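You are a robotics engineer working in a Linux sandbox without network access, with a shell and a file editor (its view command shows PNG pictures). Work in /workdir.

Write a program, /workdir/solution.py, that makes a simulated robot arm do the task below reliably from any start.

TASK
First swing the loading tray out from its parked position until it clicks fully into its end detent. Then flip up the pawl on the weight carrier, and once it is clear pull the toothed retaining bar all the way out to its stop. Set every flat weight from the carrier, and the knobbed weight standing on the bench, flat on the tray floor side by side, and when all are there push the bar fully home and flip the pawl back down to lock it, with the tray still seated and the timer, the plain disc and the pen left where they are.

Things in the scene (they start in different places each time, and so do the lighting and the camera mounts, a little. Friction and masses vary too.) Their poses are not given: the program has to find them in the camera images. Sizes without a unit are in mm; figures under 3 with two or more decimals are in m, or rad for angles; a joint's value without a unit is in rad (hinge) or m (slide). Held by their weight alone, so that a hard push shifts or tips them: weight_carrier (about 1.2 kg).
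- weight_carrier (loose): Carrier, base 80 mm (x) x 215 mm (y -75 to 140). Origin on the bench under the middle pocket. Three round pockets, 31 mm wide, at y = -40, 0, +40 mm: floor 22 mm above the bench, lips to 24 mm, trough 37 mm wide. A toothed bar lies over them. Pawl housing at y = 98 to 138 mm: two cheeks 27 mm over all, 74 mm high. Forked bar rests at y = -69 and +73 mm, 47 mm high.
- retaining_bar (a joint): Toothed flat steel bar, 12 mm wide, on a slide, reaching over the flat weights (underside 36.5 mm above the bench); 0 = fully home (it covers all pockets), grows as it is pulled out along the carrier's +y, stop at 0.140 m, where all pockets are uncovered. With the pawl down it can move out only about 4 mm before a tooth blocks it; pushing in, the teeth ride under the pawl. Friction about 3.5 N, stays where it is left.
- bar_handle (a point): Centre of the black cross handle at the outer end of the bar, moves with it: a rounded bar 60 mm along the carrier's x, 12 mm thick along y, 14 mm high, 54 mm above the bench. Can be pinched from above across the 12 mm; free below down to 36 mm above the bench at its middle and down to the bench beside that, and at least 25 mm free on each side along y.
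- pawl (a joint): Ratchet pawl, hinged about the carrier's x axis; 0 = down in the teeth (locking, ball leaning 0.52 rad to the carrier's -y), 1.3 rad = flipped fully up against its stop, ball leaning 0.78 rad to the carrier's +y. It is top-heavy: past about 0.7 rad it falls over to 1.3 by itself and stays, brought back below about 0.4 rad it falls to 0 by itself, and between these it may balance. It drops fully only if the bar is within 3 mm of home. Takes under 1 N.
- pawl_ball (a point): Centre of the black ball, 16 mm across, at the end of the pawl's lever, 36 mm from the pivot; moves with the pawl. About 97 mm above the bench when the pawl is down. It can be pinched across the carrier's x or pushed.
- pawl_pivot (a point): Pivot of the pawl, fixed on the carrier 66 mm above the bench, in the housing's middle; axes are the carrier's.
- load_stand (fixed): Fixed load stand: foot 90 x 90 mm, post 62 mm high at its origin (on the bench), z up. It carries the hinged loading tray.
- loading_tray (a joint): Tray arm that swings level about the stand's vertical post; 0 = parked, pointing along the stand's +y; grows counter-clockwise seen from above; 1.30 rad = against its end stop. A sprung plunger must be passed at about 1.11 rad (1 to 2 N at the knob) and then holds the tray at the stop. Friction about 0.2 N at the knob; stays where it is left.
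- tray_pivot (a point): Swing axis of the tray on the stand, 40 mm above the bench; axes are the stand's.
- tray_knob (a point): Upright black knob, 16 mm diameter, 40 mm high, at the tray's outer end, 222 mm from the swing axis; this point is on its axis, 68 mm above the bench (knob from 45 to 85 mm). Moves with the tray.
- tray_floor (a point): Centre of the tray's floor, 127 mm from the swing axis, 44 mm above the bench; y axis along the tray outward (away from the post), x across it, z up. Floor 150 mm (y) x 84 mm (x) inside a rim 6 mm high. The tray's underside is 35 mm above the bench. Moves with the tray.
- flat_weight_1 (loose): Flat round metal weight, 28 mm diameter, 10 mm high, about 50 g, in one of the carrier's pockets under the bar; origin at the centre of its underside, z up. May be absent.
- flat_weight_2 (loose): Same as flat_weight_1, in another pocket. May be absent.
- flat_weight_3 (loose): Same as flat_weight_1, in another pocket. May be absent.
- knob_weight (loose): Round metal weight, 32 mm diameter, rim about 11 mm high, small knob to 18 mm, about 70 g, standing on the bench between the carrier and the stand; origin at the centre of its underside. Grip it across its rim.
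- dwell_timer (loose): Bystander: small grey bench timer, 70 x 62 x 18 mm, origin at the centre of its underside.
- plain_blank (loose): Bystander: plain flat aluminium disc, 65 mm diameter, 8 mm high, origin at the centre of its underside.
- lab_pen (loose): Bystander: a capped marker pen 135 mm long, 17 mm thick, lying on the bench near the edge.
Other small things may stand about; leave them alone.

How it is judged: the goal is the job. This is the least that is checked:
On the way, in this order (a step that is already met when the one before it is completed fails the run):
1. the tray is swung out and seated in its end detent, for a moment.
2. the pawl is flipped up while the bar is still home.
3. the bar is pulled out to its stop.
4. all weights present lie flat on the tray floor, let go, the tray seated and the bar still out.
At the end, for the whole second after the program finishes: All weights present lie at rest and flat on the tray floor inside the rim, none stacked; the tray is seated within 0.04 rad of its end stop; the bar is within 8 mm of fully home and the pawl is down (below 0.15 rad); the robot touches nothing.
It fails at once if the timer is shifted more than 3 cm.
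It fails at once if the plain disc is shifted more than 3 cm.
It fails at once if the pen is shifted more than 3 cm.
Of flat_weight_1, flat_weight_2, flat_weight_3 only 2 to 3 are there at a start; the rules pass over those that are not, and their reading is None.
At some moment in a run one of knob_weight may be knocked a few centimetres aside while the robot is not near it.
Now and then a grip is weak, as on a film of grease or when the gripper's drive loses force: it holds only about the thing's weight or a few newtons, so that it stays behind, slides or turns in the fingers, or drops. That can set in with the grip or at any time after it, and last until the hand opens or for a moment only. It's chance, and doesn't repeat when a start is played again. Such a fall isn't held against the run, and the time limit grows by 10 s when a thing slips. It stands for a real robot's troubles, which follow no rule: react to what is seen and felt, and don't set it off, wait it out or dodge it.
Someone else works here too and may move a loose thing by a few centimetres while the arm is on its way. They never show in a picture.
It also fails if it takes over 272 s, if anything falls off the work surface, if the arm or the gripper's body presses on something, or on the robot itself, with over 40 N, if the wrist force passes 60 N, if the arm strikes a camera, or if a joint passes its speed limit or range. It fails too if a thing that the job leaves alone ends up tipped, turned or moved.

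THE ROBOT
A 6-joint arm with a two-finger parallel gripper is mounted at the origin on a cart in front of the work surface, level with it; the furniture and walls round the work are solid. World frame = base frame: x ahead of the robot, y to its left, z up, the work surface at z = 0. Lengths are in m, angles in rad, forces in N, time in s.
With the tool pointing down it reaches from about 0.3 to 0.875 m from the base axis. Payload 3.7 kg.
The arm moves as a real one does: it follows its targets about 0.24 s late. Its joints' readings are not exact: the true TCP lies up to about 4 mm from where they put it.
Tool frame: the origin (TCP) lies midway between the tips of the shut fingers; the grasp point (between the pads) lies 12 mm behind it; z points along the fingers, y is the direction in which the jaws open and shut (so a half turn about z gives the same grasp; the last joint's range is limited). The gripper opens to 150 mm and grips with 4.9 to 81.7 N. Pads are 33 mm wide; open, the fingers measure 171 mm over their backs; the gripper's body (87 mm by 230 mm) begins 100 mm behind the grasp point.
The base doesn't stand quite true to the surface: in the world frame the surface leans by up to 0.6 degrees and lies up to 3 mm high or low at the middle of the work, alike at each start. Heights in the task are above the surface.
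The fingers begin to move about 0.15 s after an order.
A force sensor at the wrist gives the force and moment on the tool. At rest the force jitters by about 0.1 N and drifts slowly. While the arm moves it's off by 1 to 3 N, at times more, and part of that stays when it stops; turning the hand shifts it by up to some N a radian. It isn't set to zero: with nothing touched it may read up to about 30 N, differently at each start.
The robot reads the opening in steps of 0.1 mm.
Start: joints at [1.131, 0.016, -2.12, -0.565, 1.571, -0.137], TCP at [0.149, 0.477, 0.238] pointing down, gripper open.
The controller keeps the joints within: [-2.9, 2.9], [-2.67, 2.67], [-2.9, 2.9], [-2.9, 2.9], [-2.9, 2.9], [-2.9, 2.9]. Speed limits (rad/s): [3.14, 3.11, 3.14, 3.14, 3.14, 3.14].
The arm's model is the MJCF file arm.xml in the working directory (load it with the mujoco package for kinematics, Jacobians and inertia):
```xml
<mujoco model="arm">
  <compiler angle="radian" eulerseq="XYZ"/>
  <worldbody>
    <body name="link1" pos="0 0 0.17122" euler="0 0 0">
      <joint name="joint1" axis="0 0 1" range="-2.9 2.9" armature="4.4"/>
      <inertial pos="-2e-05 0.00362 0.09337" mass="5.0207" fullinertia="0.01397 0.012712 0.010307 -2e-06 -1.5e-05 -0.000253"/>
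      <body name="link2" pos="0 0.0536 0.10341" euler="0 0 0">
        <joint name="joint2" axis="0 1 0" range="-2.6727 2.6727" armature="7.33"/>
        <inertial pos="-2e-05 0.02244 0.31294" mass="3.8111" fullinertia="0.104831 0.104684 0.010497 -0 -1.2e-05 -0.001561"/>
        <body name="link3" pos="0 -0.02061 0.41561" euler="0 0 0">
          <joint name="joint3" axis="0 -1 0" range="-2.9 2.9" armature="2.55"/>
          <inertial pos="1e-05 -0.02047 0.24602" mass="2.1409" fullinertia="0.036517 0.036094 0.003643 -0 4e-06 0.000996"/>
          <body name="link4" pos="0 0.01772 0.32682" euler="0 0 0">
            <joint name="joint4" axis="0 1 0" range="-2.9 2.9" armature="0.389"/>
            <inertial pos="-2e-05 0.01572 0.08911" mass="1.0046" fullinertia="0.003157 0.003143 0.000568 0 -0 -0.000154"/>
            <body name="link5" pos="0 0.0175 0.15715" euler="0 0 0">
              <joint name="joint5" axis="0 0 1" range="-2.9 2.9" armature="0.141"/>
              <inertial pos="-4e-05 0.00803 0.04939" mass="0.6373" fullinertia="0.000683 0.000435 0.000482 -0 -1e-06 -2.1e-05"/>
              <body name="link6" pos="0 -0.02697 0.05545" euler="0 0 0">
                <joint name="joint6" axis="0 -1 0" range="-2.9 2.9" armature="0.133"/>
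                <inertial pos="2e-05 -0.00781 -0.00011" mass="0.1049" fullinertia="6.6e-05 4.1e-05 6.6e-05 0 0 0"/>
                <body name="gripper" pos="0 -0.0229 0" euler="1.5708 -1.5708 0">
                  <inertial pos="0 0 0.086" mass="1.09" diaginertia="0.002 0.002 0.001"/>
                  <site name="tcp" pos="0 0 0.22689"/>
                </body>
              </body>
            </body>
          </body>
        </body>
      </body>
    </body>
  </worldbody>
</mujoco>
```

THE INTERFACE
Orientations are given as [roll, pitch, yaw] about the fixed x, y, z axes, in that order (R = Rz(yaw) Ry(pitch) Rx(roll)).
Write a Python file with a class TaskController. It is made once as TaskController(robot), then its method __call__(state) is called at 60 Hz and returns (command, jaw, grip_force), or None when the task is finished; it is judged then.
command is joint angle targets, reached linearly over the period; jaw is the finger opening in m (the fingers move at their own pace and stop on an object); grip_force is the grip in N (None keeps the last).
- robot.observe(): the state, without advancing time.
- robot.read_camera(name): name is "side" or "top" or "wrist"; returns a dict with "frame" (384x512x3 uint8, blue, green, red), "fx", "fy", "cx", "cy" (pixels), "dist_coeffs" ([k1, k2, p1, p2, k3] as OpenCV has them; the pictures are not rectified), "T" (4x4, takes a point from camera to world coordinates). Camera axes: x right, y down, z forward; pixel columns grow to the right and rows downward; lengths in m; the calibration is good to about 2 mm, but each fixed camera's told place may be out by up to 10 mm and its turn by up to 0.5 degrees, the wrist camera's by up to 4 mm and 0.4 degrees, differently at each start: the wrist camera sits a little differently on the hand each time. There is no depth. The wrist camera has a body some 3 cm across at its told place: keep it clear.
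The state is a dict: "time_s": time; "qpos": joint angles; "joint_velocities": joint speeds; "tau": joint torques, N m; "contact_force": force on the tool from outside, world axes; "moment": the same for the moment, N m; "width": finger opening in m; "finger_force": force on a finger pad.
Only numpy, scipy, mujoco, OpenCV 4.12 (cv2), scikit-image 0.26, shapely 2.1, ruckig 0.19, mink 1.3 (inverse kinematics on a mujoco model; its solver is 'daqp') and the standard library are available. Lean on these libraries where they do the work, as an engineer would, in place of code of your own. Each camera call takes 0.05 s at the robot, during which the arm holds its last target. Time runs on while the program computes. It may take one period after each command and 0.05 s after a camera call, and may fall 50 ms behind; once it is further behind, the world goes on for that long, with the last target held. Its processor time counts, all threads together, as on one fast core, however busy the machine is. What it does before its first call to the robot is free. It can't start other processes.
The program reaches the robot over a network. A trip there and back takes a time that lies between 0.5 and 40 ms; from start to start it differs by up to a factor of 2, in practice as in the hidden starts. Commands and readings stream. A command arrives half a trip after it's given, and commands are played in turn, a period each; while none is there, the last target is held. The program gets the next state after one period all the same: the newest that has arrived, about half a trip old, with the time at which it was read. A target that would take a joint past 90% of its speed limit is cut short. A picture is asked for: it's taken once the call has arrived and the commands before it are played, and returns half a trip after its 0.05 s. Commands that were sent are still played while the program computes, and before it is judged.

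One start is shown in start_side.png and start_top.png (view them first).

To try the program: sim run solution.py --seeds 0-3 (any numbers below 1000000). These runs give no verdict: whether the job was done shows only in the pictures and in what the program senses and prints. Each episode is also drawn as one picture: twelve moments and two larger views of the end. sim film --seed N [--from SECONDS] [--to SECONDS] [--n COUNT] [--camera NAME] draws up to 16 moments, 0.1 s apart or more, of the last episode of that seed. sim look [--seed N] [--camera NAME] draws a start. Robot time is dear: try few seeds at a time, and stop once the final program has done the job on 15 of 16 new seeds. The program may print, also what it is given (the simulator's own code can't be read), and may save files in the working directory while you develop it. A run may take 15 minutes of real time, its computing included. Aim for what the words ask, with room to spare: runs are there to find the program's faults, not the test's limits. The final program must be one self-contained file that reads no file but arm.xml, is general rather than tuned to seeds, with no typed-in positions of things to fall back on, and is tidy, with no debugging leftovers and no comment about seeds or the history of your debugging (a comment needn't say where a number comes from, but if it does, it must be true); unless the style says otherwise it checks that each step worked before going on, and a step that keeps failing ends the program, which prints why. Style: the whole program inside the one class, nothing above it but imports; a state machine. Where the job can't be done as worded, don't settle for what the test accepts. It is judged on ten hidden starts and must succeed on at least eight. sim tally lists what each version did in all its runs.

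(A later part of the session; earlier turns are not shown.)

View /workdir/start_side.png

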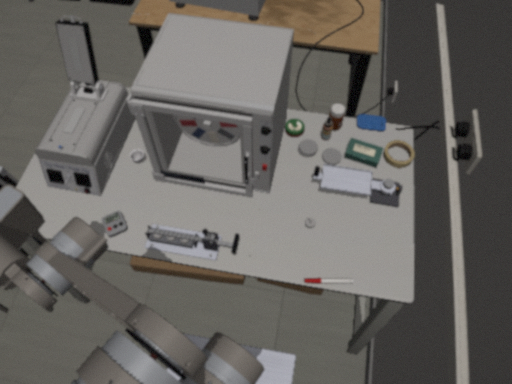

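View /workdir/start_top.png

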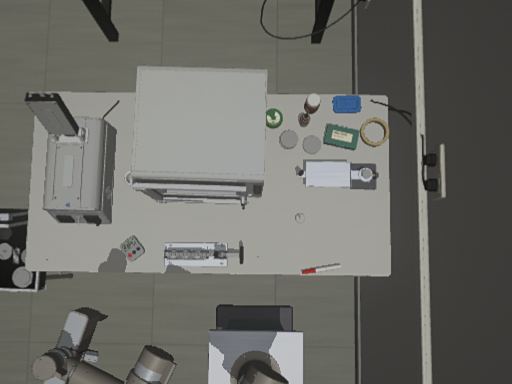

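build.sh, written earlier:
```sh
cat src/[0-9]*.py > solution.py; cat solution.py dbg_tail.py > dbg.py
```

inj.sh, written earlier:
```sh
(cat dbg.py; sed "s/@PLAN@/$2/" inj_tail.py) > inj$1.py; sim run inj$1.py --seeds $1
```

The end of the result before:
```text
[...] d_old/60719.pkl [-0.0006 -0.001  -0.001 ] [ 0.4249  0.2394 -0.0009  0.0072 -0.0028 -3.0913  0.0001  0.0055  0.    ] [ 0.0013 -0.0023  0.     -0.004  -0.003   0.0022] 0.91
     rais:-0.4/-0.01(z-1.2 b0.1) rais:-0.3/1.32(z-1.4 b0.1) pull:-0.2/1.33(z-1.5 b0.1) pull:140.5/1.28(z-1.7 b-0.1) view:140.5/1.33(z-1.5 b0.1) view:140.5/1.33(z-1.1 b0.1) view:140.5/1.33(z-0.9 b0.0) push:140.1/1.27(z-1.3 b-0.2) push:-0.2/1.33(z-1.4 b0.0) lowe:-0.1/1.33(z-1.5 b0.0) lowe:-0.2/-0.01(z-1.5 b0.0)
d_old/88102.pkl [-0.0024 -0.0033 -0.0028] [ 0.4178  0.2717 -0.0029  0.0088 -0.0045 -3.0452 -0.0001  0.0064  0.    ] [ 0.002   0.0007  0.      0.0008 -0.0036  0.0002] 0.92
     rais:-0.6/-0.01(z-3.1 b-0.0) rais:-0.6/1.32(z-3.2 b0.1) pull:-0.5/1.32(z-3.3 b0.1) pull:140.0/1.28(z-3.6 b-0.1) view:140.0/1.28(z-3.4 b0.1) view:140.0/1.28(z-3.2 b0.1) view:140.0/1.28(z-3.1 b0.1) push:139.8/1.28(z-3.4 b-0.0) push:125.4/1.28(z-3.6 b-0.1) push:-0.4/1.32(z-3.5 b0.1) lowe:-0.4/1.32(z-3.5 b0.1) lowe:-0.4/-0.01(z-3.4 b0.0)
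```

```bash
cd /workdir && grep -n -m3 -A3 '==> raise pawl' d_old/42379.txt | cut -c1-120; grep -n -i 'raise\|look' under.py | tail -5; cat > e.py <<'E'
from ed import *
rep('''        self.total = 0   ''','''        self.stroke_start = np.inf              # where the bar was before it was last slid
        self.total = 0   ''')
rep('''        self.weight = None                      # the weight in work
''','''        self.weight = None                      # the weight in work
        self.lifted = set()                     # the kinds of weight that have been picked up so far
''')
rep('''        if self.carrier[self.BAR] > self.BAR_OUT - 0.003:
''','''        if self._bar_at(self.BAR_OUT):
''')
rep('''        if self.carrier[self.BAR] < 0.002:
''','''        if self._bar_at(0.0):
''')
rep('''        if self.carrier[self.BAR] > 0.003:
''','''        if self.carrier[self.BAR] > 0.003 and not self._bar_at(0.0):
''')
rep('''    def _flip_pawl(self, goal):''','''    def _bar_at(self, stop):
        """Whether the bar is seen at a stop, or very near it and was not moved by a further stroke."""
        bar = self.carrier[self.BAR]
        short = abs(np.clip(bar, 0, self.BAR_OUT) - stop)
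        return short < 0.002 or (short < 0.005 and abs(bar - self.stroke_start) < 0.001)

    def _flip_pawl(self, goal):''')
rep('''        start = self.carrier[self.BAR]
''','''        start = self.stroke_start = self.carrier[self.BAR]
''')
rep('''                weight["kind"] = "knobbed" if self.sensed["width"] > 0.0285 else "flat"
''','''                if "pocket" not in weight and len(self._missing_kinds()) > 1:
                    weight["kind"] = "knobbed" if self.sensed["width"] > 0.0285 else "flat"
                self.lifted.add(weight["kind"])
''')
rep('''                if self._holding():
                    return "carry"
''','''                if self._holding():
                    if self.lost_at is not None and np.linalg.norm(self.lost_at - weight["pose"][:3]) < 0.02:
                        self.lost_at = None
                    return "carry"
''')
between('''        expected = [weight["pose"][:2] for weight in self.on_tray]''','''            radius = self.RADIUS[weight["kind"]]
            overhang''','''        weights = []
        for weight in self._tray_weights(view):
''')
rep('max(knobs, default=1) < 0.2','max(knobs, default=1) < 0.1')
rep('''- [0, y]) < 0.004]''','''- [0, y]) < 0.006]''')
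rep('''    def _missing_kinds(self):
        count = collections.Counter(weight["kind"] for weight in self.on_tray)
        return [kind for kind, due in (("flat", self.total - 1), ("knobbed", 1)) if count[kind] < due]
''','''    def _missing_kinds(self, present=None):
        count = collections.Counter(weight["kind"] for weight in (self.on_tray if present is None else present))
        return [kind for kind, due in (("flat", self.total - 1), ("knobbed", 1)) if count[kind] < due]

    def _tray_weights(self, view):
        """Weights at the tray's level, clearest first: those that are where they were put, and strays.
        The two kinds look much alike, so only the kinds that can be there are looked for."""
        centre = self._floor_pose()[:3]
        found = [match for kind in sorted(self.lifted) for match in self._find_weights(view, kind, centre, 0.09, self.FAINT)]
        known = [match for match in found for put in self.on_tray
                 if match["kind"] == put["kind"] and np.linalg.norm((match["pose"] - put["pose"])[:2]) < 0.005]
        strays = [match for match in found if match["score"] > self.CLEAR and match["kind"] in self._missing_kinds(known)
                  and all(self._gap(match, other) > -0.02 for other in known)]
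        return self._distinct(known + strays)
''')
E
python e.py; sh build.sh; grep -n -A24 'def _inspect_tray' solution.py; awk 'length>122' solution.py | wc -l; python -m pyflakes solution.py 2>&1 | head; cat inj.sh; ls *.py
```

```text
22:  27.3 ==> raise pawl
23-  30.0 shot 5
24-  30.0   w knobbed [ 0.5426 -0.173   0.0032] 0.87
25-  32.4 shot 6
--
30:  49.9 ==> raise pawl
31-  51.1 shot 8
32-  51.1   fit _carrier_shape [ 0.4391  0.2476 -0.0013  0.0065 -0.0034 -3.1317 -0.0003  1.3193]  0.94
33-  51.1 ==> pull bar
828:                raise self.Blocked
892:    def _look(self):
1117:        """Looks along each edge's normal, up to `reach` pixels, for the edge in the picture."""
1300:    def _raise_pawl(s):
1306:        return (yield from super()._raise_pawl())
425:    def _inspect_tray(self):
426-        """Sorts the weights on the tray into those flat on its floor and those on the rim or on another."""
427-        view = yield from self._view_tray(self._placing_yaw())
428-        if not self._seated():
429-            return "seat tray"
430-        floor = self._floor_pose()
431-        weights = []
432-        for weight in self._tray_weights(view):
433-            radius = self.RADIUS[weight["kind"]]
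434-            overhang = (abs(self._to_local(floor, weight["pose"][:3])[:2]) + radius - [0.042, 0.075]).max()
435-            if overhang < radius + 0.002:
436-                weights.append(dict(weight, uneven=overhang > 0.002))
437-        for i, weight in enumerate(weights):
438-            weight["uneven"] |= any(self._gap(weight, other) < -0.002 for other in weights[i + 1:])
439-        self.misplaced = [weight for weight in weights if weight["uneven"]]
440-        self.on_tray = [weight for weight in weights if not weight["uneven"]]
441-        knobs = [self._knob_score(view, weight["pose"]) for weight in self.on_tray if weight["kind"] == "knobbed"]
442-        if len(self.on_tray) >= self.total and max(knobs, default=1) < 0.1:
443-            raise self.GaveUp("the knobbed weight lies upside down, and the hand cannot turn it over")
444-        return "choose"
445-
446-    def _push_bar(self):
447-        """Pushes the bar home: in short strokes until the carrier is seen to stay put, as things stand behind it."""
448-        view = yield from self._view_carrier()
449-        if self._bar_at(0.0):
6
(cat dbg.py; sed "s/@PLAN@/$2/" inj_tail.py) > inj$1.py; sim run inj$1.py --seeds $1
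a0.py
a1.py
a2.py
cal.py
cal2.py
dbg.py
dbg_tail.py
e.py
ed.py
edge.py
edge_tail.py
inj5.py
inj7.py
inj8.py
inj_tail.py
k.py
k2.py
k3.py
k4.py
lg.py
mont.py
off.py
probe0.py
probe1.py
solution.py
sv.py
t1.py
t2.py
under.py
under_tail.py
v19.py
```

```bash
cd /workdir && cat > e.py <<'E'
from ed import *
rep('return "search" if len(self.on_tray) < self.total else "push bar"','return "search" if self._missing_kinds() else "push bar"')
rep('if len(self.on_tray) >= self.total and max','if not self._missing_kinds() and max')
E
python e.py; sh build.sh; awk 'length>122{print FILENAME": "FNR": "length}' solution.py; cat inj_tail.py; tail -5 inj7.py | cut -c1-200; grep -n 'PLAN\|plan *=' inj8.py | tail -3
```

```text
solution.py: 668: 125
solution.py: 769: 124
solution.py: 815: 123
solution.py: 828: 125
solution.py: 885: 124
solution.py: 1312: 124

Base2=TaskController
class TaskController(Base2):
    """test harness: lets the weight fall at set times after the carry starts"""
    PLAN=@PLAN@
    n=-1;t0=None
    def _enter(s,st):
        if st=='carry': s.n+=1; s.t0=s.sensed['time_s']
        super()._enter(st)
    def __call__(s,st):
        r=super().__call__(st)
        d=s.PLAN.get(s.n)
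        if r is not None and d is not None and 0<st['time_s']-s.t0-d<0.3: return r[0],0.034,r[2]
        return r
    def __call__(s,st):
        r=super().__call__(st)
        d=s.PLAN.get(s.n)
        if r is not None and d is not None and 0<st['time_s']-s.t0-d<0.3: return r[0],0.034,r[2]
        return r
1163:        plan = self._sample(grey, self._project(view, view["T"], grid))
1299:    PLAN={1:4.3,2:4.15}
1306:        d=s.PLAN.get(s.n)
```

```bash
cd /workdir && cp d/43902.pkl d_old/43903.pkl; sh inj.sh 108 '{1:5.0,2:2.9}' | cut -c1-250; sed -n '/==> choose/,/==> push bar/p' d/43902.txt | cut -c1-170 | grep -v _shape; python mont.py 108
```

View /workdir/m.png

```text
seed 108: ran (149.68 s, 10.3 s of it while the program computed)
  peaks (forces smoothed over 0.04 s; joint_speed as a share of its limit): {'wrist_N': 23.1, 'joint_speed': 0.66}; upsets: ['knob_weight was moved 27 mm at 9.7 s', 'knob_weight knocked at 34.4 s']
  printed:
    log 43902
    The weight slipped out of the hand over the tray.
    The weight slipped out of the hand over the tray.
    Finished: 3 weights on the tray, bar home, pawl down.
    carrier [ 0.4391  0.25   -3.1112 -0.0005  0.0019] from [0.4361 0.2539] stand [ 0.6544 -0.3696  0.0878  1.2965] {'the pockets are not empty': 2, 'not all weights are on the tray': 3, 'the bar is not home': 2}
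seed 108 drawn, picture: /workdir/pics/film_37_108.png
1 run
  54.6 ==> choose
  54.9 ==> view pockets
  56.8 shot 9
  56.8   w flat [0.4398 0.2112 0.0199] 0.97 [0.4372 0.2519 0.0199] 0.82
  56.8 ==> approach
  59.0 shot 10
  59.0   w flat [0.4391 0.2124 0.0199] 0.87
  61.6   feel True left 7.5 mm [ 0.4391  0.2124  0.0314 -1.528 ] F [-1.2 -0.4  4.5] w 0.5
  62.0 ==> grip
  64.3   feel False left 0.0 mm [ 0.4391  0.2124  0.0244 -1.528 ] F [ 0.2  0.1 -0.2] w 42.0
  65.4 ==> carry
  70.3 ==> place
  73.8   feel True left 8.2 mm [ 0.566  -0.3339  0.0501  1.3811] F [-0.2  0.9  1.5] w 26.8
  74.3 ==> inspect tray
  76.1 shot 11
  76.1   w flat [ 0.5663 -0.3336  0.049 ] 0.80
  76.1 ==> choose
  77.5 ==> view pockets
  80.8 shot 12
  80.8   w flat [0.4372 0.2518 0.0215] 0.85
  80.8 ==> approach
  82.8 shot 13
  82.8   w flat [0.4379 0.2521 0.0215] 0.89
  82.8 ==> grip
  85.1   feel False left 0.0 mm [ 0.4379  0.2521  0.0245 -1.5281] F [0.1 0.1 0.1] w 42.0
  86.2 ==> carry
  91.2 ==> place
  92.7 ==> inspect tray
  94.6 shot 14
  94.6   w flat [ 0.5588 -0.3604  0.049 ] 0.88 [ 0.5671 -0.3327  0.049 ] 0.86
  94.6 ==> choose
  96.0 ==> search
  97.8 shot 15
  97.8   w knobbed [ 0.5343 -0.2037  0.0031] 0.76
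  97.8 ==> approach
 100.2 shot 16
 100.2   w knobbed [ 0.5346 -0.2043  0.0031] 0.84
 100.2 ==> grip
 103.3   feel True left 4.2 mm [ 0.5346 -0.2043  0.0023  0.4   ] F [-6.5  4.3 10.9] w 45.9
 105.1 ==> carry
 107.3 ==> place
 109.9 ==> inspect tray
 111.7 shot 17
 111.7   w flat [ 0.5588 -0.3603  0.049 ] 0.90 [ 0.567  -0.3326  0.049 ] 0.89 [ 0.502  -0.3177  0.049 ] 0.85
 111.7   w knobbed [ 0.5015 -0.3185  0.049 ] 0.76 [ 0.5574 -0.3581  0.049 ] 0.56 [ 0.564  -0.3338  0.049 ] 0.52
 111.7 ==> choose
 113.2 ==> push bar
(450, 1200, 3)
```

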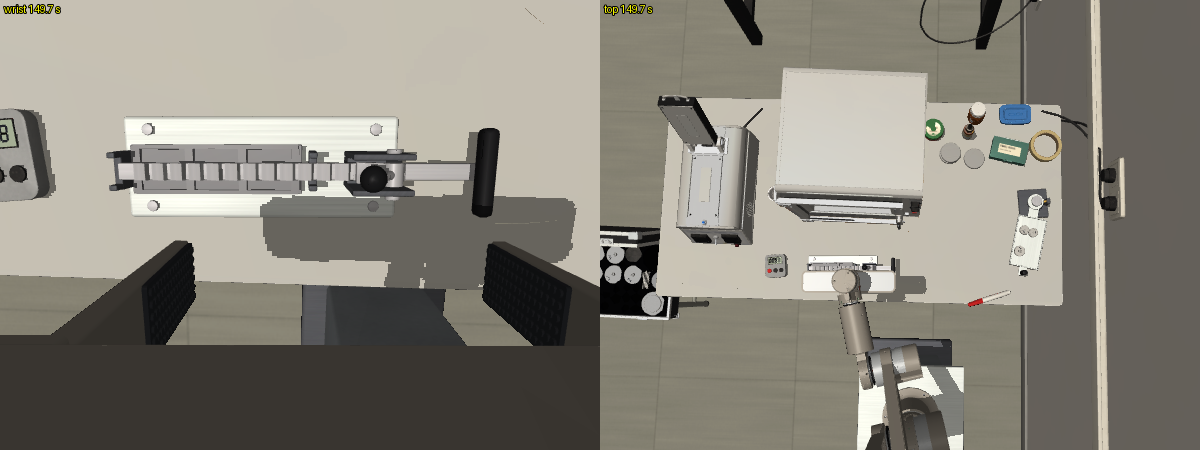

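```bash
cd /workdir && md5sum solution.py; cat > mont.py <<'E'
import sys,glob,cv2,os,numpy as np
rows=[]
for s in sys.argv[1:]:
    im=cv2.imread(max(glob.glob(f'pics/film_*_{s}.png'),key=os.path.getmtime))[675:]
    rows.append(np.hstack([im[20:340,:560],cv2.resize(im[160:320,740:1090],None,fx=2,fy=2,interpolation=cv2.INTER_CUBIC)]))
cv2.imwrite('m.png',np.vstack(rows))
E
sim run solution.py --seeds 200-203 2>&1 | grep -v drawn; python mont.py 200 201 202 203
```

View /workdir/m.png

```text
c906d6da5886428d33cbf18359bddae7  solution.py
seed 200: ran (182.37 s, 12.1 s of it while the program computed)
  peaks (forces smoothed over 0.04 s; joint_speed as a share of its limit): {'wrist_N': 21.1, 'joint_speed': 0.63}
  printed:
    The weight did not come with the hand.
    Finished: 4 weights on the tray, bar home, pawl down.
seed 201: ran (154.74 s, 10.07 s of it while the program computed)
  peaks (forces smoothed over 0.04 s; joint_speed as a share of its limit): {'wrist_N': 21.45, 'joint_speed': 0.65}; upsets: ['knob_weight knocked at 41.0 s']
  printed:
    Finished: 3 weights on the tray, bar home, pawl down.
seed 202: ran (153.15 s, 10.06 s of it while the program computed)
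  peaks (forces smoothed over 0.04 s; joint_speed as a share of its limit): {'wrist_N': 20.04, 'joint_speed': 0.66}; upsets: ['knob_weight knocked at 25.7 s']
  printed:
    Finished: 3 weights on the tray, bar home, pawl down.
seed 203: stopped at 2.88 s: the arm or the gripper's body pressed on something with over 40 N (gripper body/arm wrist3 on exposure_cabinet_c25) (2.88 s, 1.38 s of it while the program computed)
  peaks (forces smoothed over 0.04 s; joint_speed as a share of its limit): {'wrist_N': 83.92, 'joint_speed': 0.26}
4 run
```

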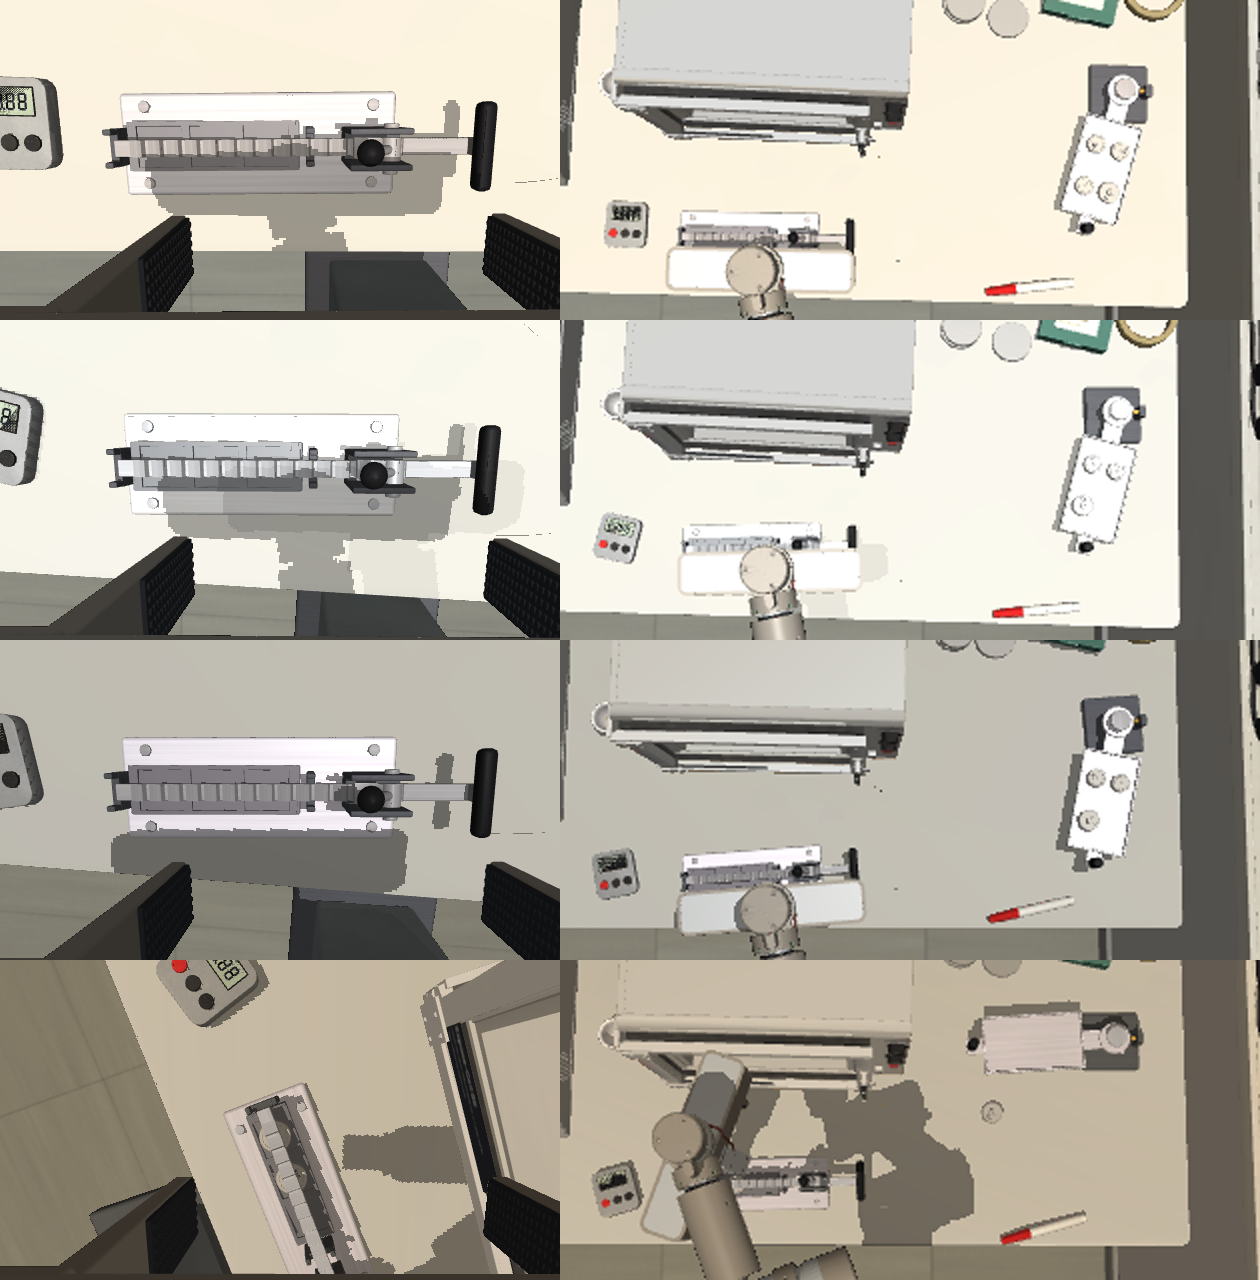

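```bash
cd /workdir && cat > probe2.py <<'E'
import pickle
class TaskController:
    def __init__(s,r): s.r=r
    def __call__(s,st):
        v=s.r.read_camera('top'); pickle.dump(dict(v),open('top_%05d.pkl'%(int(abs(v['T'][0,3])*1e7)%100000),'wb'))
E
sim run probe2.py --seeds 203 | head -2; cat t2.py; cat > k5.py <<'E'
from off import *
import glob
v=pickle.load(open(glob.glob('top_*.pkl')[0],'rb'))
print(t._rough_carrier(v),t._rough_tray(v))
ims=[v['frame']]+[pickle.load(open(f,'rb'))[2]['frame'] for f in sorted(glob.glob('d*/?????.pkl'))[:7]]
mont([cv2.resize(i[200:265,130:280],None,fx=5,fy=5,interpolation=cv2.INTER_CUBIC) for i in ims],2)
E
python k5.py
```

View /workdir/m.png

```text
seed 203: ran (1.35 s)
  peaks (forces smoothed over 0.04 s; joint_speed as a share of its limit): {'wrist_N': 0.03, 'joint_speed': 0.0}
from off import *
import glob,sys
T=[];F=[]
for f in glob.glob('d/[0-9][0-9][0-9][0-9][0-9].pkl'):
    sh,log,top=pickle.load(open(f,'rb'))
    for i,s in enumerate(sh):
        if s['state'] not in('inspect tray','search','view pockets','push bar'): continue
        v=use(s)
        if s['state']=='inspect tray': c,r,K=t._floor_pose()[:3],.09,t.RADIUS
        elif s['state']=='search': c,r,K=np.r_[s['tool'][:2,3]+[.05,0],.003],.16,t.RADIUS
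        else: c,r,K=t._to_world(t.carrier,[0,.03,.022]),.12,['flat']
        W=t._distinct([w for k in K for w in t._find_weights(v,k,c,r)])
        print(f[2:7],i,s['state'][:7],' '.join('%s%.2f'%(w['kind'][0],w['score']) for w in W))
(array([0.6592, 0.2049, 0.    , 0.    , 0.    , 3.0718]), 0.5367968678474426) (array([ 0.6565, -0.3223,  0.    ,  0.    ,  0.    ,  0.0698]), 0.8393145203590393)
```

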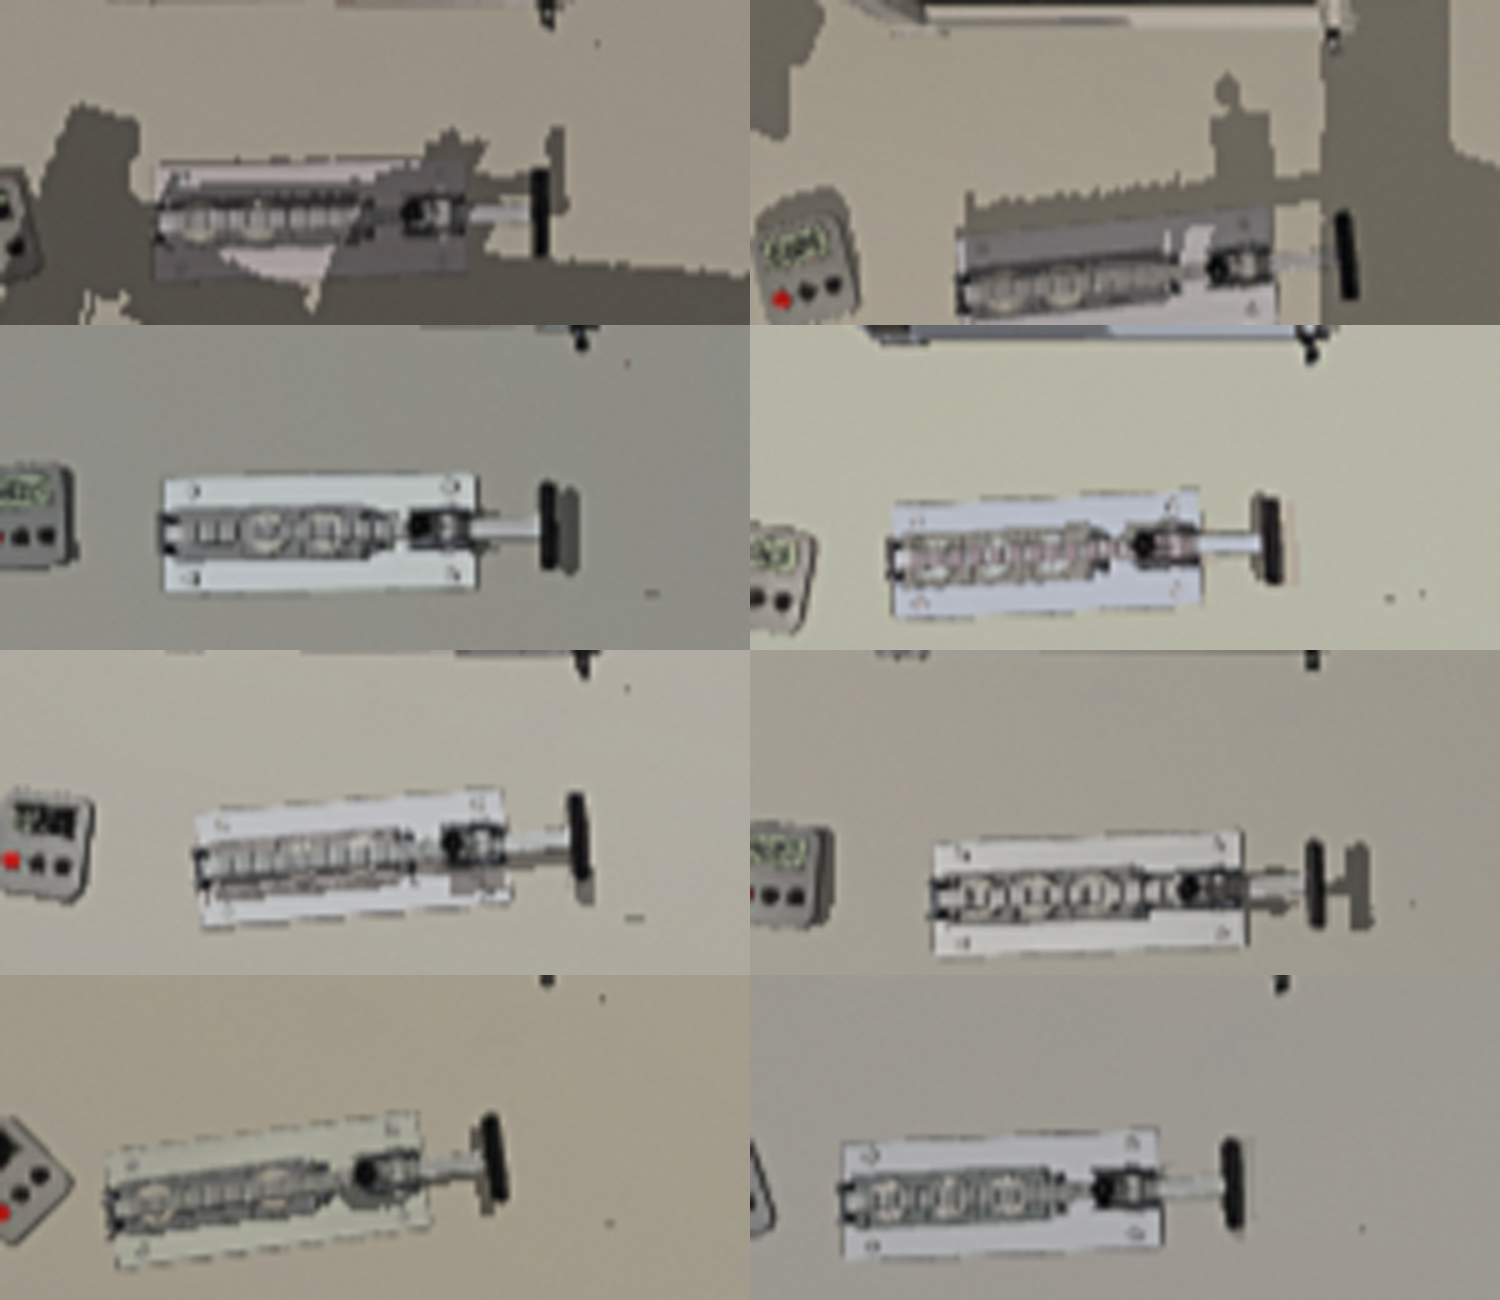

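```bash
cd /workdir && mkdir -p L; python -c "
import cv2;print(cv2.imread('pics/look_25.png').shape)"; time sim look --seed 203 --camera top; ls -t pics | head -2; for s in $(seq 1000 1089); do p=$(sim look --seed $s --camera top | grep -o '/workdir/[^ ]*png'); cp $p L/$s.png; done; ls L | wc -l; python -c "
import cv2;print(cv2.imread('L/1000.png').shape)"; nproc
```

```text
(384, 512, 3)
picture: /workdir/pics/look_32.png
look_32.png
film_41_203.png
90
(384, 512, 3)
4

real	0m0.225s
user	0m0.015s
sys	0m0.008s
```

```bash
cd /workdir && cat > k6.py <<'E'
from off import *
import glob,sys
from multiprocessing import Pool
V=[('203',pickle.load(open(glob.glob('top_*.pkl')[0],'rb')))]+[(f[-9:-4],pickle.load(open(f,'rb'))[2]) for f in sorted(glob.glob('d*/?????.pkl'))]
rng=np.random.default_rng(0)
V+=[(f[2:6],dict(V[1][1],frame=(cv2.GaussianBlur(cv2.imread(f),(0,0),.5)*.8+rng.normal(0,1,(384,512,3))).clip(0,255).astype('u1'))) for f in sorted(glob.glob('L/*.png'))]
P={}
class G(TaskController):
    def _find_from_above(s,v,p): return p
g=G(None);P['c']=g._rough_carrier(0);P['t']=g._rough_tray(0)
def true(k,x,y,a):
    if k=='c': return (x>.35)&(x<.5)&(y>.13)&(y<.36)&(abs(abs(a)-np.pi)<.4)
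    return (x>.56)&(x<.77)&(y>-.47)&(y<-.25)&(a>-.3)&(a<.6)
K=lambda n:cv2.getStructuringElement(cv2.MORPH_ELLIPSE,(n,n))
lg=lambda a:np.log(a+.03)
F={'grey':lambda a:a,'log':lg,'bh9':lambda a:cv2.morphologyEx(lg(a),cv2.MORPH_BLACKHAT,K(9)),
 'hp2':lambda a:lg(a)-cv2.GaussianBlur(lg(a),(0,0),2),'hp4':lambda a:lg(a)-cv2.GaussianBlur(lg(a),(0,0),4)}
def run(nv):
    n,view=nv;out={}
    cell, half = 0.005, 0.2
    grid = np.stack(np.meshgrid(np.arange(0.1, 1.08, cell), np.arange(-0.9, 0.9, cell), [0.035],indexing="ij"), -1)[:, :, 0]
    grey = cv2.GaussianBlur(view["frame"].astype(np.float32).mean(2)/255, (0, 0), 1.0)
    plan = t._sample(grey, t._project(view, view["T"], grid)); pl={k:f(plan) for k,f in F.items()}
    ticks = np.arange(-half, half + 1e-6, cell / 2); u, v = np.meshgrid(ticks, ticks, indexing="ij")
    for k,patches in P.items():
        middle = (patches[0][2] + patches[0][3]) / 2
        for yaw in np.arange(-np.pi, np.pi, np.pi / 45):
            c, s = np.cos(yaw), np.sin(yaw)
            x, y = c * u + s * v, c * v - s * u + middle
            sketch, mask = np.full(u.shape, patches[0][4], np.float32), np.zeros(u.shape, np.float32)
            for x0, x1, y0, y1, l in patches:
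                inside = (x > x0) & (x < x1) & (y > y0) & (y < y1); sketch[inside], mask[inside] = l, 1
            for fn,f in F.items():
                sc = cv2.matchTemplate(pl[fn], f(cv2.pyrDown(sketch)), cv2.TM_CCOEFF_NORMED, mask=mask[::2, ::2].copy()); sc=np.where(abs(sc)<=1,sc,0)
                o=grid[:sc.shape[0],:sc.shape[1],:2]+half-middle*np.array([-s,c]); m=true(k,o[...,0],o[...,1],yaw)
                a=out.setdefault((k,fn),[0,0]); a[0]=max(a[0],(sc*m).max()); a[1]=max(a[1],(sc*~m).max())
    return out
if __name__=='__main__':
    R=Pool(4).map(run,V)
    for key in R[0]:
        A=np.array([r[key] for r in R]); d=A[:,0]-A[:,1]; i=np.argsort(d)[:6]
        print(key,'true min/med %.2f %.2f false max/med %.2f %.2f'%(A[:,0].min(),np.median(A[:,0]),A[:,1].max(),np.median(A[:,1])),[(V[j][0],round(float(d[j]),2)) for j in i])
E
time python k6.py
```

```text
('c', 'grey') true min/med 0.38 0.82 false max/med 0.72 0.59 [('203', -0.14), ('1077', -0.13), ('1037', -0.11), ('1073', -0.09), ('1029', -0.05), ('1022', -0.03)]
('c', 'log') true min/med 0.44 0.84 false max/med 0.68 0.64 [('1077', -0.18), ('203', -0.15), ('1029', -0.09), ('1073', -0.08), ('1037', -0.08), ('1065', -0.03)]
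('c', 'bh9') true min/med 0.64 0.85 false max/med 0.66 0.63 [('1065', 0.01), ('203', 0.08), ('1022', 0.08), ('1036', 0.09), ('1031', 0.1), ('1045', 0.1)]
('c', 'hp2') true min/med 0.57 0.72 false max/med 0.74 0.67 [('203', -0.08), ('1065', -0.07), ('1045', -0.07), ('1085', -0.06), ('1029', -0.06), ('1069', -0.04)]
('c', 'hp4') true min/med 0.57 0.80 false max/med 0.71 0.65 [('203', -0.12), ('1065', -0.02), ('1037', -0.0), ('1022', 0.0), ('1029', 0.01), ('1045', 0.02)]
('t', 'grey') true min/med 0.66 0.85 false max/med 0.72 0.67 [('1063', -0.01), ('1069', -0.0), ('1048', 0.04), ('1010', 0.07), ('1073', 0.07), ('1045', 0.09)]
('t', 'log') true min/med 0.69 0.84 false max/med 0.72 0.65 [('1063', 0.04), ('1058', 0.06), ('1048', 0.06), ('1069', 0.07), ('1019', 0.08), ('1068', 0.09)]
('t', 'bh9') true min/med 0.68 0.81 false max/med 0.74 0.69 [('1058', -0.01), ('1048', 0.01), ('1019', 0.01), ('1027', 0.02), ('1036', 0.02), ('1068', 0.03)]
('t', 'hp2') true min/med 0.51 0.64 false max/med 0.52 0.45 [('1069', 0.04), ('1048', 0.07), ('1003', 0.11), ('1063', 0.12), ('1006', 0.12), ('1037', 0.13)]
('t', 'hp4') true min/med 0.64 0.77 false max/med 0.58 0.51 [('1063', 0.15), ('1048', 0.17), ('1058', 0.18), ('1069', 0.18), ('1031', 0.18), ('1068', 0.18)]

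real	2m59.527s
user	10m59.770s
sys	0m0.232s
```

```bash
cd /workdir && cat > k7.py <<'E'
from k6 import *
H=t.HANDLE_Y
P['c2']=[(-0.055, 0.055, -0.09, 0.215, 0.65), (-0.04, 0.04, -0.075, 0.14, 0.8),(-0.0185, 0.0185, -0.072, 0.076, 0.45),
 (-0.0135, 0.0135, 0.098, 0.138, 0.25),(-0.006,0.006,-0.066,H,0.7),(-0.008,0.008,0.097,0.115,0.1),(-0.03, 0.03, H - 0.006, H + 0.007, 0.1)]
del P['c']
def bh(n): return lambda a:cv2.morphologyEx(lg(a),cv2.MORPH_BLACKHAT,K(n))
F={'bh5':bh(5),'bh7':bh(7),'bh9':bh(9),'hp4':F['hp4']}
def run(nv):
    n,view=nv;out={}
    cell, half = 0.005, 0.2
    grid = np.stack(np.meshgrid(np.arange(0.1, 1.08, cell), np.arange(-0.9, 0.9, cell), [0.035],indexing="ij"), -1)[:, :, 0]
    grey = cv2.GaussianBlur(view["frame"].astype(np.float32).mean(2)/255, (0, 0), 1.0)
    plan = t._sample(grey, t._project(view, view["T"], grid)); pl={k:f(plan) for k,f in F.items()}
    ticks = np.arange(-half, half + 1e-6, cell / 2); u, v = np.meshgrid(ticks, ticks, indexing="ij")
    for k,patches in P.items():
        middle = (patches[0][2] + patches[0][3]) / 2
        for yaw in np.arange(-np.pi, np.pi, np.pi / 45):
            c, s = np.cos(yaw), np.sin(yaw)
            x, y = c * u + s * v, c * v - s * u + middle
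            sketch, mask = np.full(u.shape, patches[0][4], np.float32), np.zeros(u.shape, np.float32)
            for x0, x1, y0, y1, l in patches:
                inside = (x > x0) & (x < x1) & (y > y0) & (y < y1); sketch[inside], mask[inside] = l, 1
            S={}
            for fn,f in F.items():
                sc = cv2.matchTemplate(pl[fn], f(cv2.pyrDown(sketch)), cv2.TM_CCOEFF_NORMED, mask=mask[::2, ::2].copy()); S[fn]=np.where(abs(sc)<=1,sc,0)
            for b in ('bh5','bh7','bh9'): S[b+'+hp4']=(S[b]+S['hp4'])/2
            o=grid[:sc.shape[0],:sc.shape[1],:2]+half-middle*np.array([-s,c]); m=true(k[0],o[...,0],o[...,1],yaw)
            for fn,sc in S.items():
                a=out.setdefault((k,fn),[0,0,0,0,0]); a[0]=max(a[0],(sc*m).max()); z=sc*~m
                if z.max()>a[1]: a[1:]=z.max(),*o.reshape(-1,2)[z.argmax()],yaw
    return out
if __name__=='__main__':
    R=Pool(4).map(run,V)
    for key in R[0]:
        A=np.array([r[key] for r in R]); d=A[:,0]-A[:,1]; i=np.argsort(d)[:4]
        print(key,'true min/med %.2f %.2f false max/med %.2f %.2f'%(A[:,0].min(),np.median(A[:,0]),A[:,1].max(),np.median(A[:,1])),[(V[j][0],round(float(d[j]),2),A[j,2:].round(2).tolist()) for j in i])
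E
time python k7.py
```

```text
('t', 'bh5') true min/med 0.45 0.59 false max/med 0.82 0.73 [('1048', -0.3, [0.41, -0.31, -0.49]), ('1056', -0.27, [0.77, 0.08, 2.65]), ('1031', -0.26, [0.49, -0.22, 0.28]), ('1022', -0.24, [0.47, -0.0, -2.09])]
('t', 'bh7') true min/med 0.58 0.75 false max/med 0.67 0.63 [('1058', -0.05, [0.67, -0.35, -0.35]), ('1048', -0.01, [0.65, -0.33, 1.54]), ('1019', -0.0, [0.66, -0.32, -0.35]), ('1068', -0.0, [0.64, -0.35, -0.35])]
('t', 'bh9') true min/med 0.68 0.81 false max/med 0.74 0.69 [('1058', -0.01, [0.67, -0.35, -0.35]), ('1048', 0.01, [0.65, -0.33, 3.0]), ('1019', 0.01, [0.66, -0.32, -0.35]), ('1027', 0.02, [0.69, -0.34, -0.35])]
('t', 'hp4') true min/med 0.64 0.77 false max/med 0.58 0.51 [('1063', 0.15, [0.65, -0.32, 1.54]), ('1048', 0.17, [0.65, -0.34, -0.42]), ('1058', 0.18, [0.67, -0.35, -0.35]), ('1069', 0.18, [0.66, -0.33, 1.54])]
('t', 'bh5+hp4') true min/med 0.54 0.65 false max/med 0.63 0.55 [('1048', -0.04, [0.41, -0.31, -0.49]), ('1069', -0.04, [0.43, -0.33, -0.42]), ('1063', 0.01, [0.42, -0.3, -0.42]), ('1022', 0.03, [0.46, -0.33, -0.42])]
('t', 'bh7+hp4') true min/med 0.61 0.76 false max/med 0.62 0.57 [('1058', 0.04, [0.67, -0.35, -0.35]), ('1048', 0.08, [0.65, -0.34, -0.42]), ('1019', 0.09, [0.66, -0.32, -0.35]), ('1068', 0.09, [0.64, -0.35, -0.35])]
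('t', 'bh9+hp4') true min/med 0.66 0.79 false max/med 0.66 0.60 [('1058', 0.06, [0.67, -0.35, -0.35]), ('1019', 0.08, [0.66, -0.32, -0.35]), ('1048', 0.09, [0.65, -0.34, -0.35]), ('1036', 0.1, [0.65, -0.35, -3.14])]
('c2', 'bh5') true min/med 0.73 0.82 false max/med 0.70 0.66 [('1070', 0.07, [0.45, -0.08, 0.07]), ('1041', 0.08, [0.45, -0.13, 0.07]), ('1017', 0.09, [0.47, -0.1, 0.14]), ('1077', 0.1, [0.5, -0.14, 0.14])]
('c2', 'bh7') true min/med 0.71 0.84 false max/med 0.68 0.65 [('1065', 0.08, [0.38, 0.53, 0.0]), ('203', 0.08, [0.32, 0.55, 0.07]), ('1077', 0.12, [0.5, -0.14, 0.14]), ('1038', 0.14, [0.35, 0.56, 0.07])]
('c2', 'bh9') true min/med 0.69 0.83 false max/med 0.65 0.62 [('1065', 0.08, [0.38, 0.53, 0.0]), ('203', 0.08, [0.32, 0.55, 0.07]), ('1070', 0.13, [0.47, -0.08, 0.14]), ('1022', 0.14, [0.45, -0.1, 0.14])]
('c2', 'hp4') true min/med 0.62 0.80 false max/med 0.64 0.61 [('203', 0.0, [0.32, 0.55, 0.07]), ('1077', 0.02, [0.5, -0.14, 0.14]), ('1029', 0.06, [0.43, -0.09, -0.14]), ('1037', 0.08, [0.33, 0.52, 0.0])]
('c2', 'bh5+hp4') true min/med 0.68 0.81 false max/med 0.66 0.63 [('1077', 0.06, [0.5, -0.14, 0.14]), ('203', 0.06, [0.32, 0.55, 0.07]), ('1070', 0.08, [0.45, -0.08, 0.07]), ('1029', 0.1, [0.44, -0.09, -0.07])]
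('c2', 'bh7+hp4') true min/med 0.67 0.82 false max/med 0.65 0.62 [('203', 0.04, [0.32, 0.55, 0.07]), ('1077', 0.06, [0.5, -0.14, 0.14]), ('1065', 0.1, [0.38, 0.53, 0.0]), ('1070', 0.12, [0.45, -0.08, 0.07])]
('c2', 'bh9+hp4') true min/med 0.66 0.82 false max/med 0.64 0.61 [('203', 0.04, [0.32, 0.55, 0.07]), ('1077', 0.09, [0.5, -0.14, 0.14]), ('1065', 0.11, [0.38, 0.53, 0.0]), ('1070', 0.11, [0.47, -0.08, 0.14])]

real	2m17.787s
user	8m21.629s
sys	0m0.271s
```

```bash
cd /workdir && cat > e.py <<'E'
from ed import *
between('''    def _find_from_above(self, view, patches):''','''    def _fit_carrier(''','''    def _find_from_above(self, view, heading, detail, patches):
        """Rough pose of a thing anywhere in reach and within 1 rad of a heading, and the match's score.

        The thing is sketched as (x0, x1, y0, y1, lightness) patches. Sketch and picture are compared
        after the filter `detail` has taken broad shadows out of their logarithms.
        """
        cell, half = 0.005, 0.2
        grid = np.stack(np.meshgrid(np.arange(0.1, 1.08, cell), np.arange(-0.9, 0.9, cell), [0.035],
                                    indexing="ij"), -1)[:, :, 0]
        grey = cv2.GaussianBlur(view["frame"].astype(np.float32).mean(2) / 255, (0, 0), 1.0)
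        plan = detail(np.log(self._sample(grey, self._project(view, view["T"], grid)) + 0.03))
        middle = (patches[0][2] + patches[0][3]) / 2
        ticks = np.arange(-half, half + 1e-6, cell / 2)
        u, v = np.meshgrid(ticks, ticks, indexing="ij")
        best = (None, -np.inf)
        for yaw in heading + np.linspace(-1, 1, 41):
            c, s = np.cos(yaw), np.sin(yaw)
            x, y = c * u + s * v, c * v - s * u + middle
            sketch, mask = np.full(u.shape, patches[0][4], np.float32), np.zeros(u.shape, np.float32)
            for x0, x1, y0, y1, lightness in patches:
                inside = (x > x0) & (x < x1) & (y > y0) & (y < y1)
                sketch[inside], mask[inside] = lightness, 1
            template = detail(np.log(cv2.pyrDown(sketch) + 0.03))
            scores = cv2.matchTemplate(plan, template, cv2.TM_CCOEFF_NORMED, mask=mask[::2, ::2].copy())
            _, score, _, (j, i) = cv2.minMaxLoc(np.where(abs(scores) <= 1, scores, 0))
            if score > best[1]:
                origin = grid[i, j, :2] + half - middle * np.array([-s, c])
                best = (np.r_[origin, 0, 0, 0, yaw], score)
        return best

    def _rough_carrier(self, view):
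        def narrow_dark_parts(image):
            return cv2.morphologyEx(image, cv2.MORPH_BLACKHAT, cv2.getStructuringElement(cv2.MORPH_ELLIPSE, (7, 7)))

        return self._find_from_above(view, np.pi, narrow_dark_parts, [
            (-0.055, 0.055, -0.09, 0.215, 0.65), (-0.04, 0.04, -0.075, 0.14, 0.8),
            (-0.0185, 0.0185, -0.072, 0.076, 0.45), (-0.0135, 0.0135, 0.098, 0.138, 0.25),
            (-0.006, 0.006, -0.066, self.HANDLE_Y, 0.7), (-0.008, 0.008, 0.097, 0.115, 0.1),
            (-0.03, 0.03, self.HANDLE_Y - 0.006, self.HANDLE_Y + 0.007, 0.1)])

    def _rough_tray(self, view):
        def local_contrast(image):
            return image - cv2.GaussianBlur(image, (0, 0), 4)

        return self._find_from_above(view, 0.0, local_contrast, [
            (-0.06, 0.06, -0.06, 0.245, 0.62), (-0.045, 0.045, -0.045, 0.05, 0.3),
            (-0.044, 0.044, 0.05, 0.204, 0.8), (-0.02, 0.02, -0.02, 0.02, 0.7), (-0.014, 0.014, 0.02, 0.05, 0.8),
            (-0.009, 0.009, self.KNOB_Y - 0.011, self.KNOB_Y + 0.007, 0.1)])

''')
rep('tray_score) < 0.45','tray_score) < 0.55')
E
python e.py; sh build.sh; sed -i 's/def _find_from_above(s,v,p): return p/def _find_from_above(s,v,h,d,p): return p/' k6.py
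cat > k8.py <<'E'
from k6 import *
def run(nv):
    n,v=nv; t0=time.process_time(); c,cs=t._rough_carrier(v); s,ss=t._rough_tray(v); dt=time.process_time()-t0
    f=v['frame'].copy(); m=np.zeros(f.shape[:2],'u1')
    for p,b in((c,(-.06,.06,-.09,.215)),(s,(-.06,.06,-.06,.245))):
        q=t._project(v,v['T'],np.c_[np.array(t._outline(p,*b).exterior.coords),[.035]*5]); cv2.fillConvexPoly(m,q.round().astype('i4'),255)
    w=dict(v,frame=cv2.inpaint(f,m,3,cv2.INPAINT_TELEA))
    return np.r_[c[[0,1,5]],cs,t._rough_carrier(w)[1],s[[0,1,5]],ss,t._rough_tray(w)[1],dt]
A=np.array(Pool(4).map(run,V)); print(A.min(0));print(A.max(0)); print(np.sort(A[:,3]-A[:,4])[:5],np.sort(A[:,8]-A[:,9])[:5]); print(A[0])
print([V[i][0] for i in np.argsort(A[:,3])[:8]],[V[i][0] for i in np.argsort(A[:,8])[:8]])
for a,f in zip(A[1:],sorted(glob.glob('d*/?????.pkl'))):
    v=pickle.load(open(f,'rb'))[0][5]; v4=pickle.load(open(f,'rb'))[0][3]
    print(f,(a[:2]-v['landmark'])*1e3,(a[2]-v['carrier'][5]+np.pi)%(2*np.pi)-np.pi,(a[5:7]-v['stand'][:2])*1e3,a[7]-v4['stand'][5])
E
python k8.py; grep -n 'carrier\[self.YAW\]' solution.py
```

```text
[ 0.4038  0.2222  3.0916  0.7209  0.468   0.6196 -0.3765 -0.1     0.6557  0.3838  0.5529]
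[ 0.48    0.3075  3.2416  0.9164  0.6391  0.7038 -0.3115  0.25    0.8394  0.4894  0.6096]
[0.1561 0.1819 0.1889 0.1978 0.208 ] [0.2119 0.2363 0.2402 0.244  0.2479]
[ 0.4269  0.2624  3.1916  0.7584  0.5606  0.6546 -0.3224  0.05    0.7911  0.4348  0.58  ]
['1065', '1077', '1054', '203', '1058', '1019', '1029', '1070'] ['1063', '1069', '1048', '1058', '1019', '1081', '1004', '1068']
d/07330.pkl [-1.5555 -4.3224] 0.010498558264114166 [-4.1163 -7.4248] 0.010373659840449134
d/43902.pkl [ 0.7429 -6.4392] 0.0054289832814209404 [-0.7269 -6.1261] 0.010373659840449134
d_old/00447.pkl [-2.6843  4.8158] 0.014573806634873065 [-5.9594  7.2457] 0.019813170079768905
d_old/01775.pkl [15.2275 10.8736] -0.044064566462486354 [8.0937 4.1025] 0.03018682992022237
d_old/11676.pkl [ 9.6869 10.3951] -0.015181445291057472 [8.0555 5.1733] 0.03018682992022237
d_old/12491.pkl [-10.6648  22.3064] -0.016257781714898556 [-8.6982 15.5502] -0.019813170079777676
d_old/15540.pkl [3.7951 5.2304] 0.01709193944263454 [5.6958 1.5852] -0.0094395102393241
d_old/42379.pkl [-9.3282  9.6961] -0.01038269119597679 [-11.5368   7.6005] 0.049999999999995604
d_old/43903.pkl [ 0.7089 -6.418 ] 0.005750480457209051 [-0.7269 -6.122 ] 0.010373659840449134
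d_old/59275.pkl [-5.6366 -6.8783] 0.030795726454201144 [ 1.1488 -9.0939] 0.03018682992022237
d_old/60719.pkl [-3.0108 -2.0072] -0.00021117403654002942 [ 0.3584 -0.6465] 0.010373659840449134
d_old/88102.pkl [-4.002   0.5274] 0.003532130616111573 [ 0.832  -2.0232] 0.010373659840449134
726:        return self._nearest(self.carrier[self.YAW], 0.0)
1271:            yaws = self.carrier[self.YAW] + np.arange(-turn, turn + 1e-6, 0.03)
```

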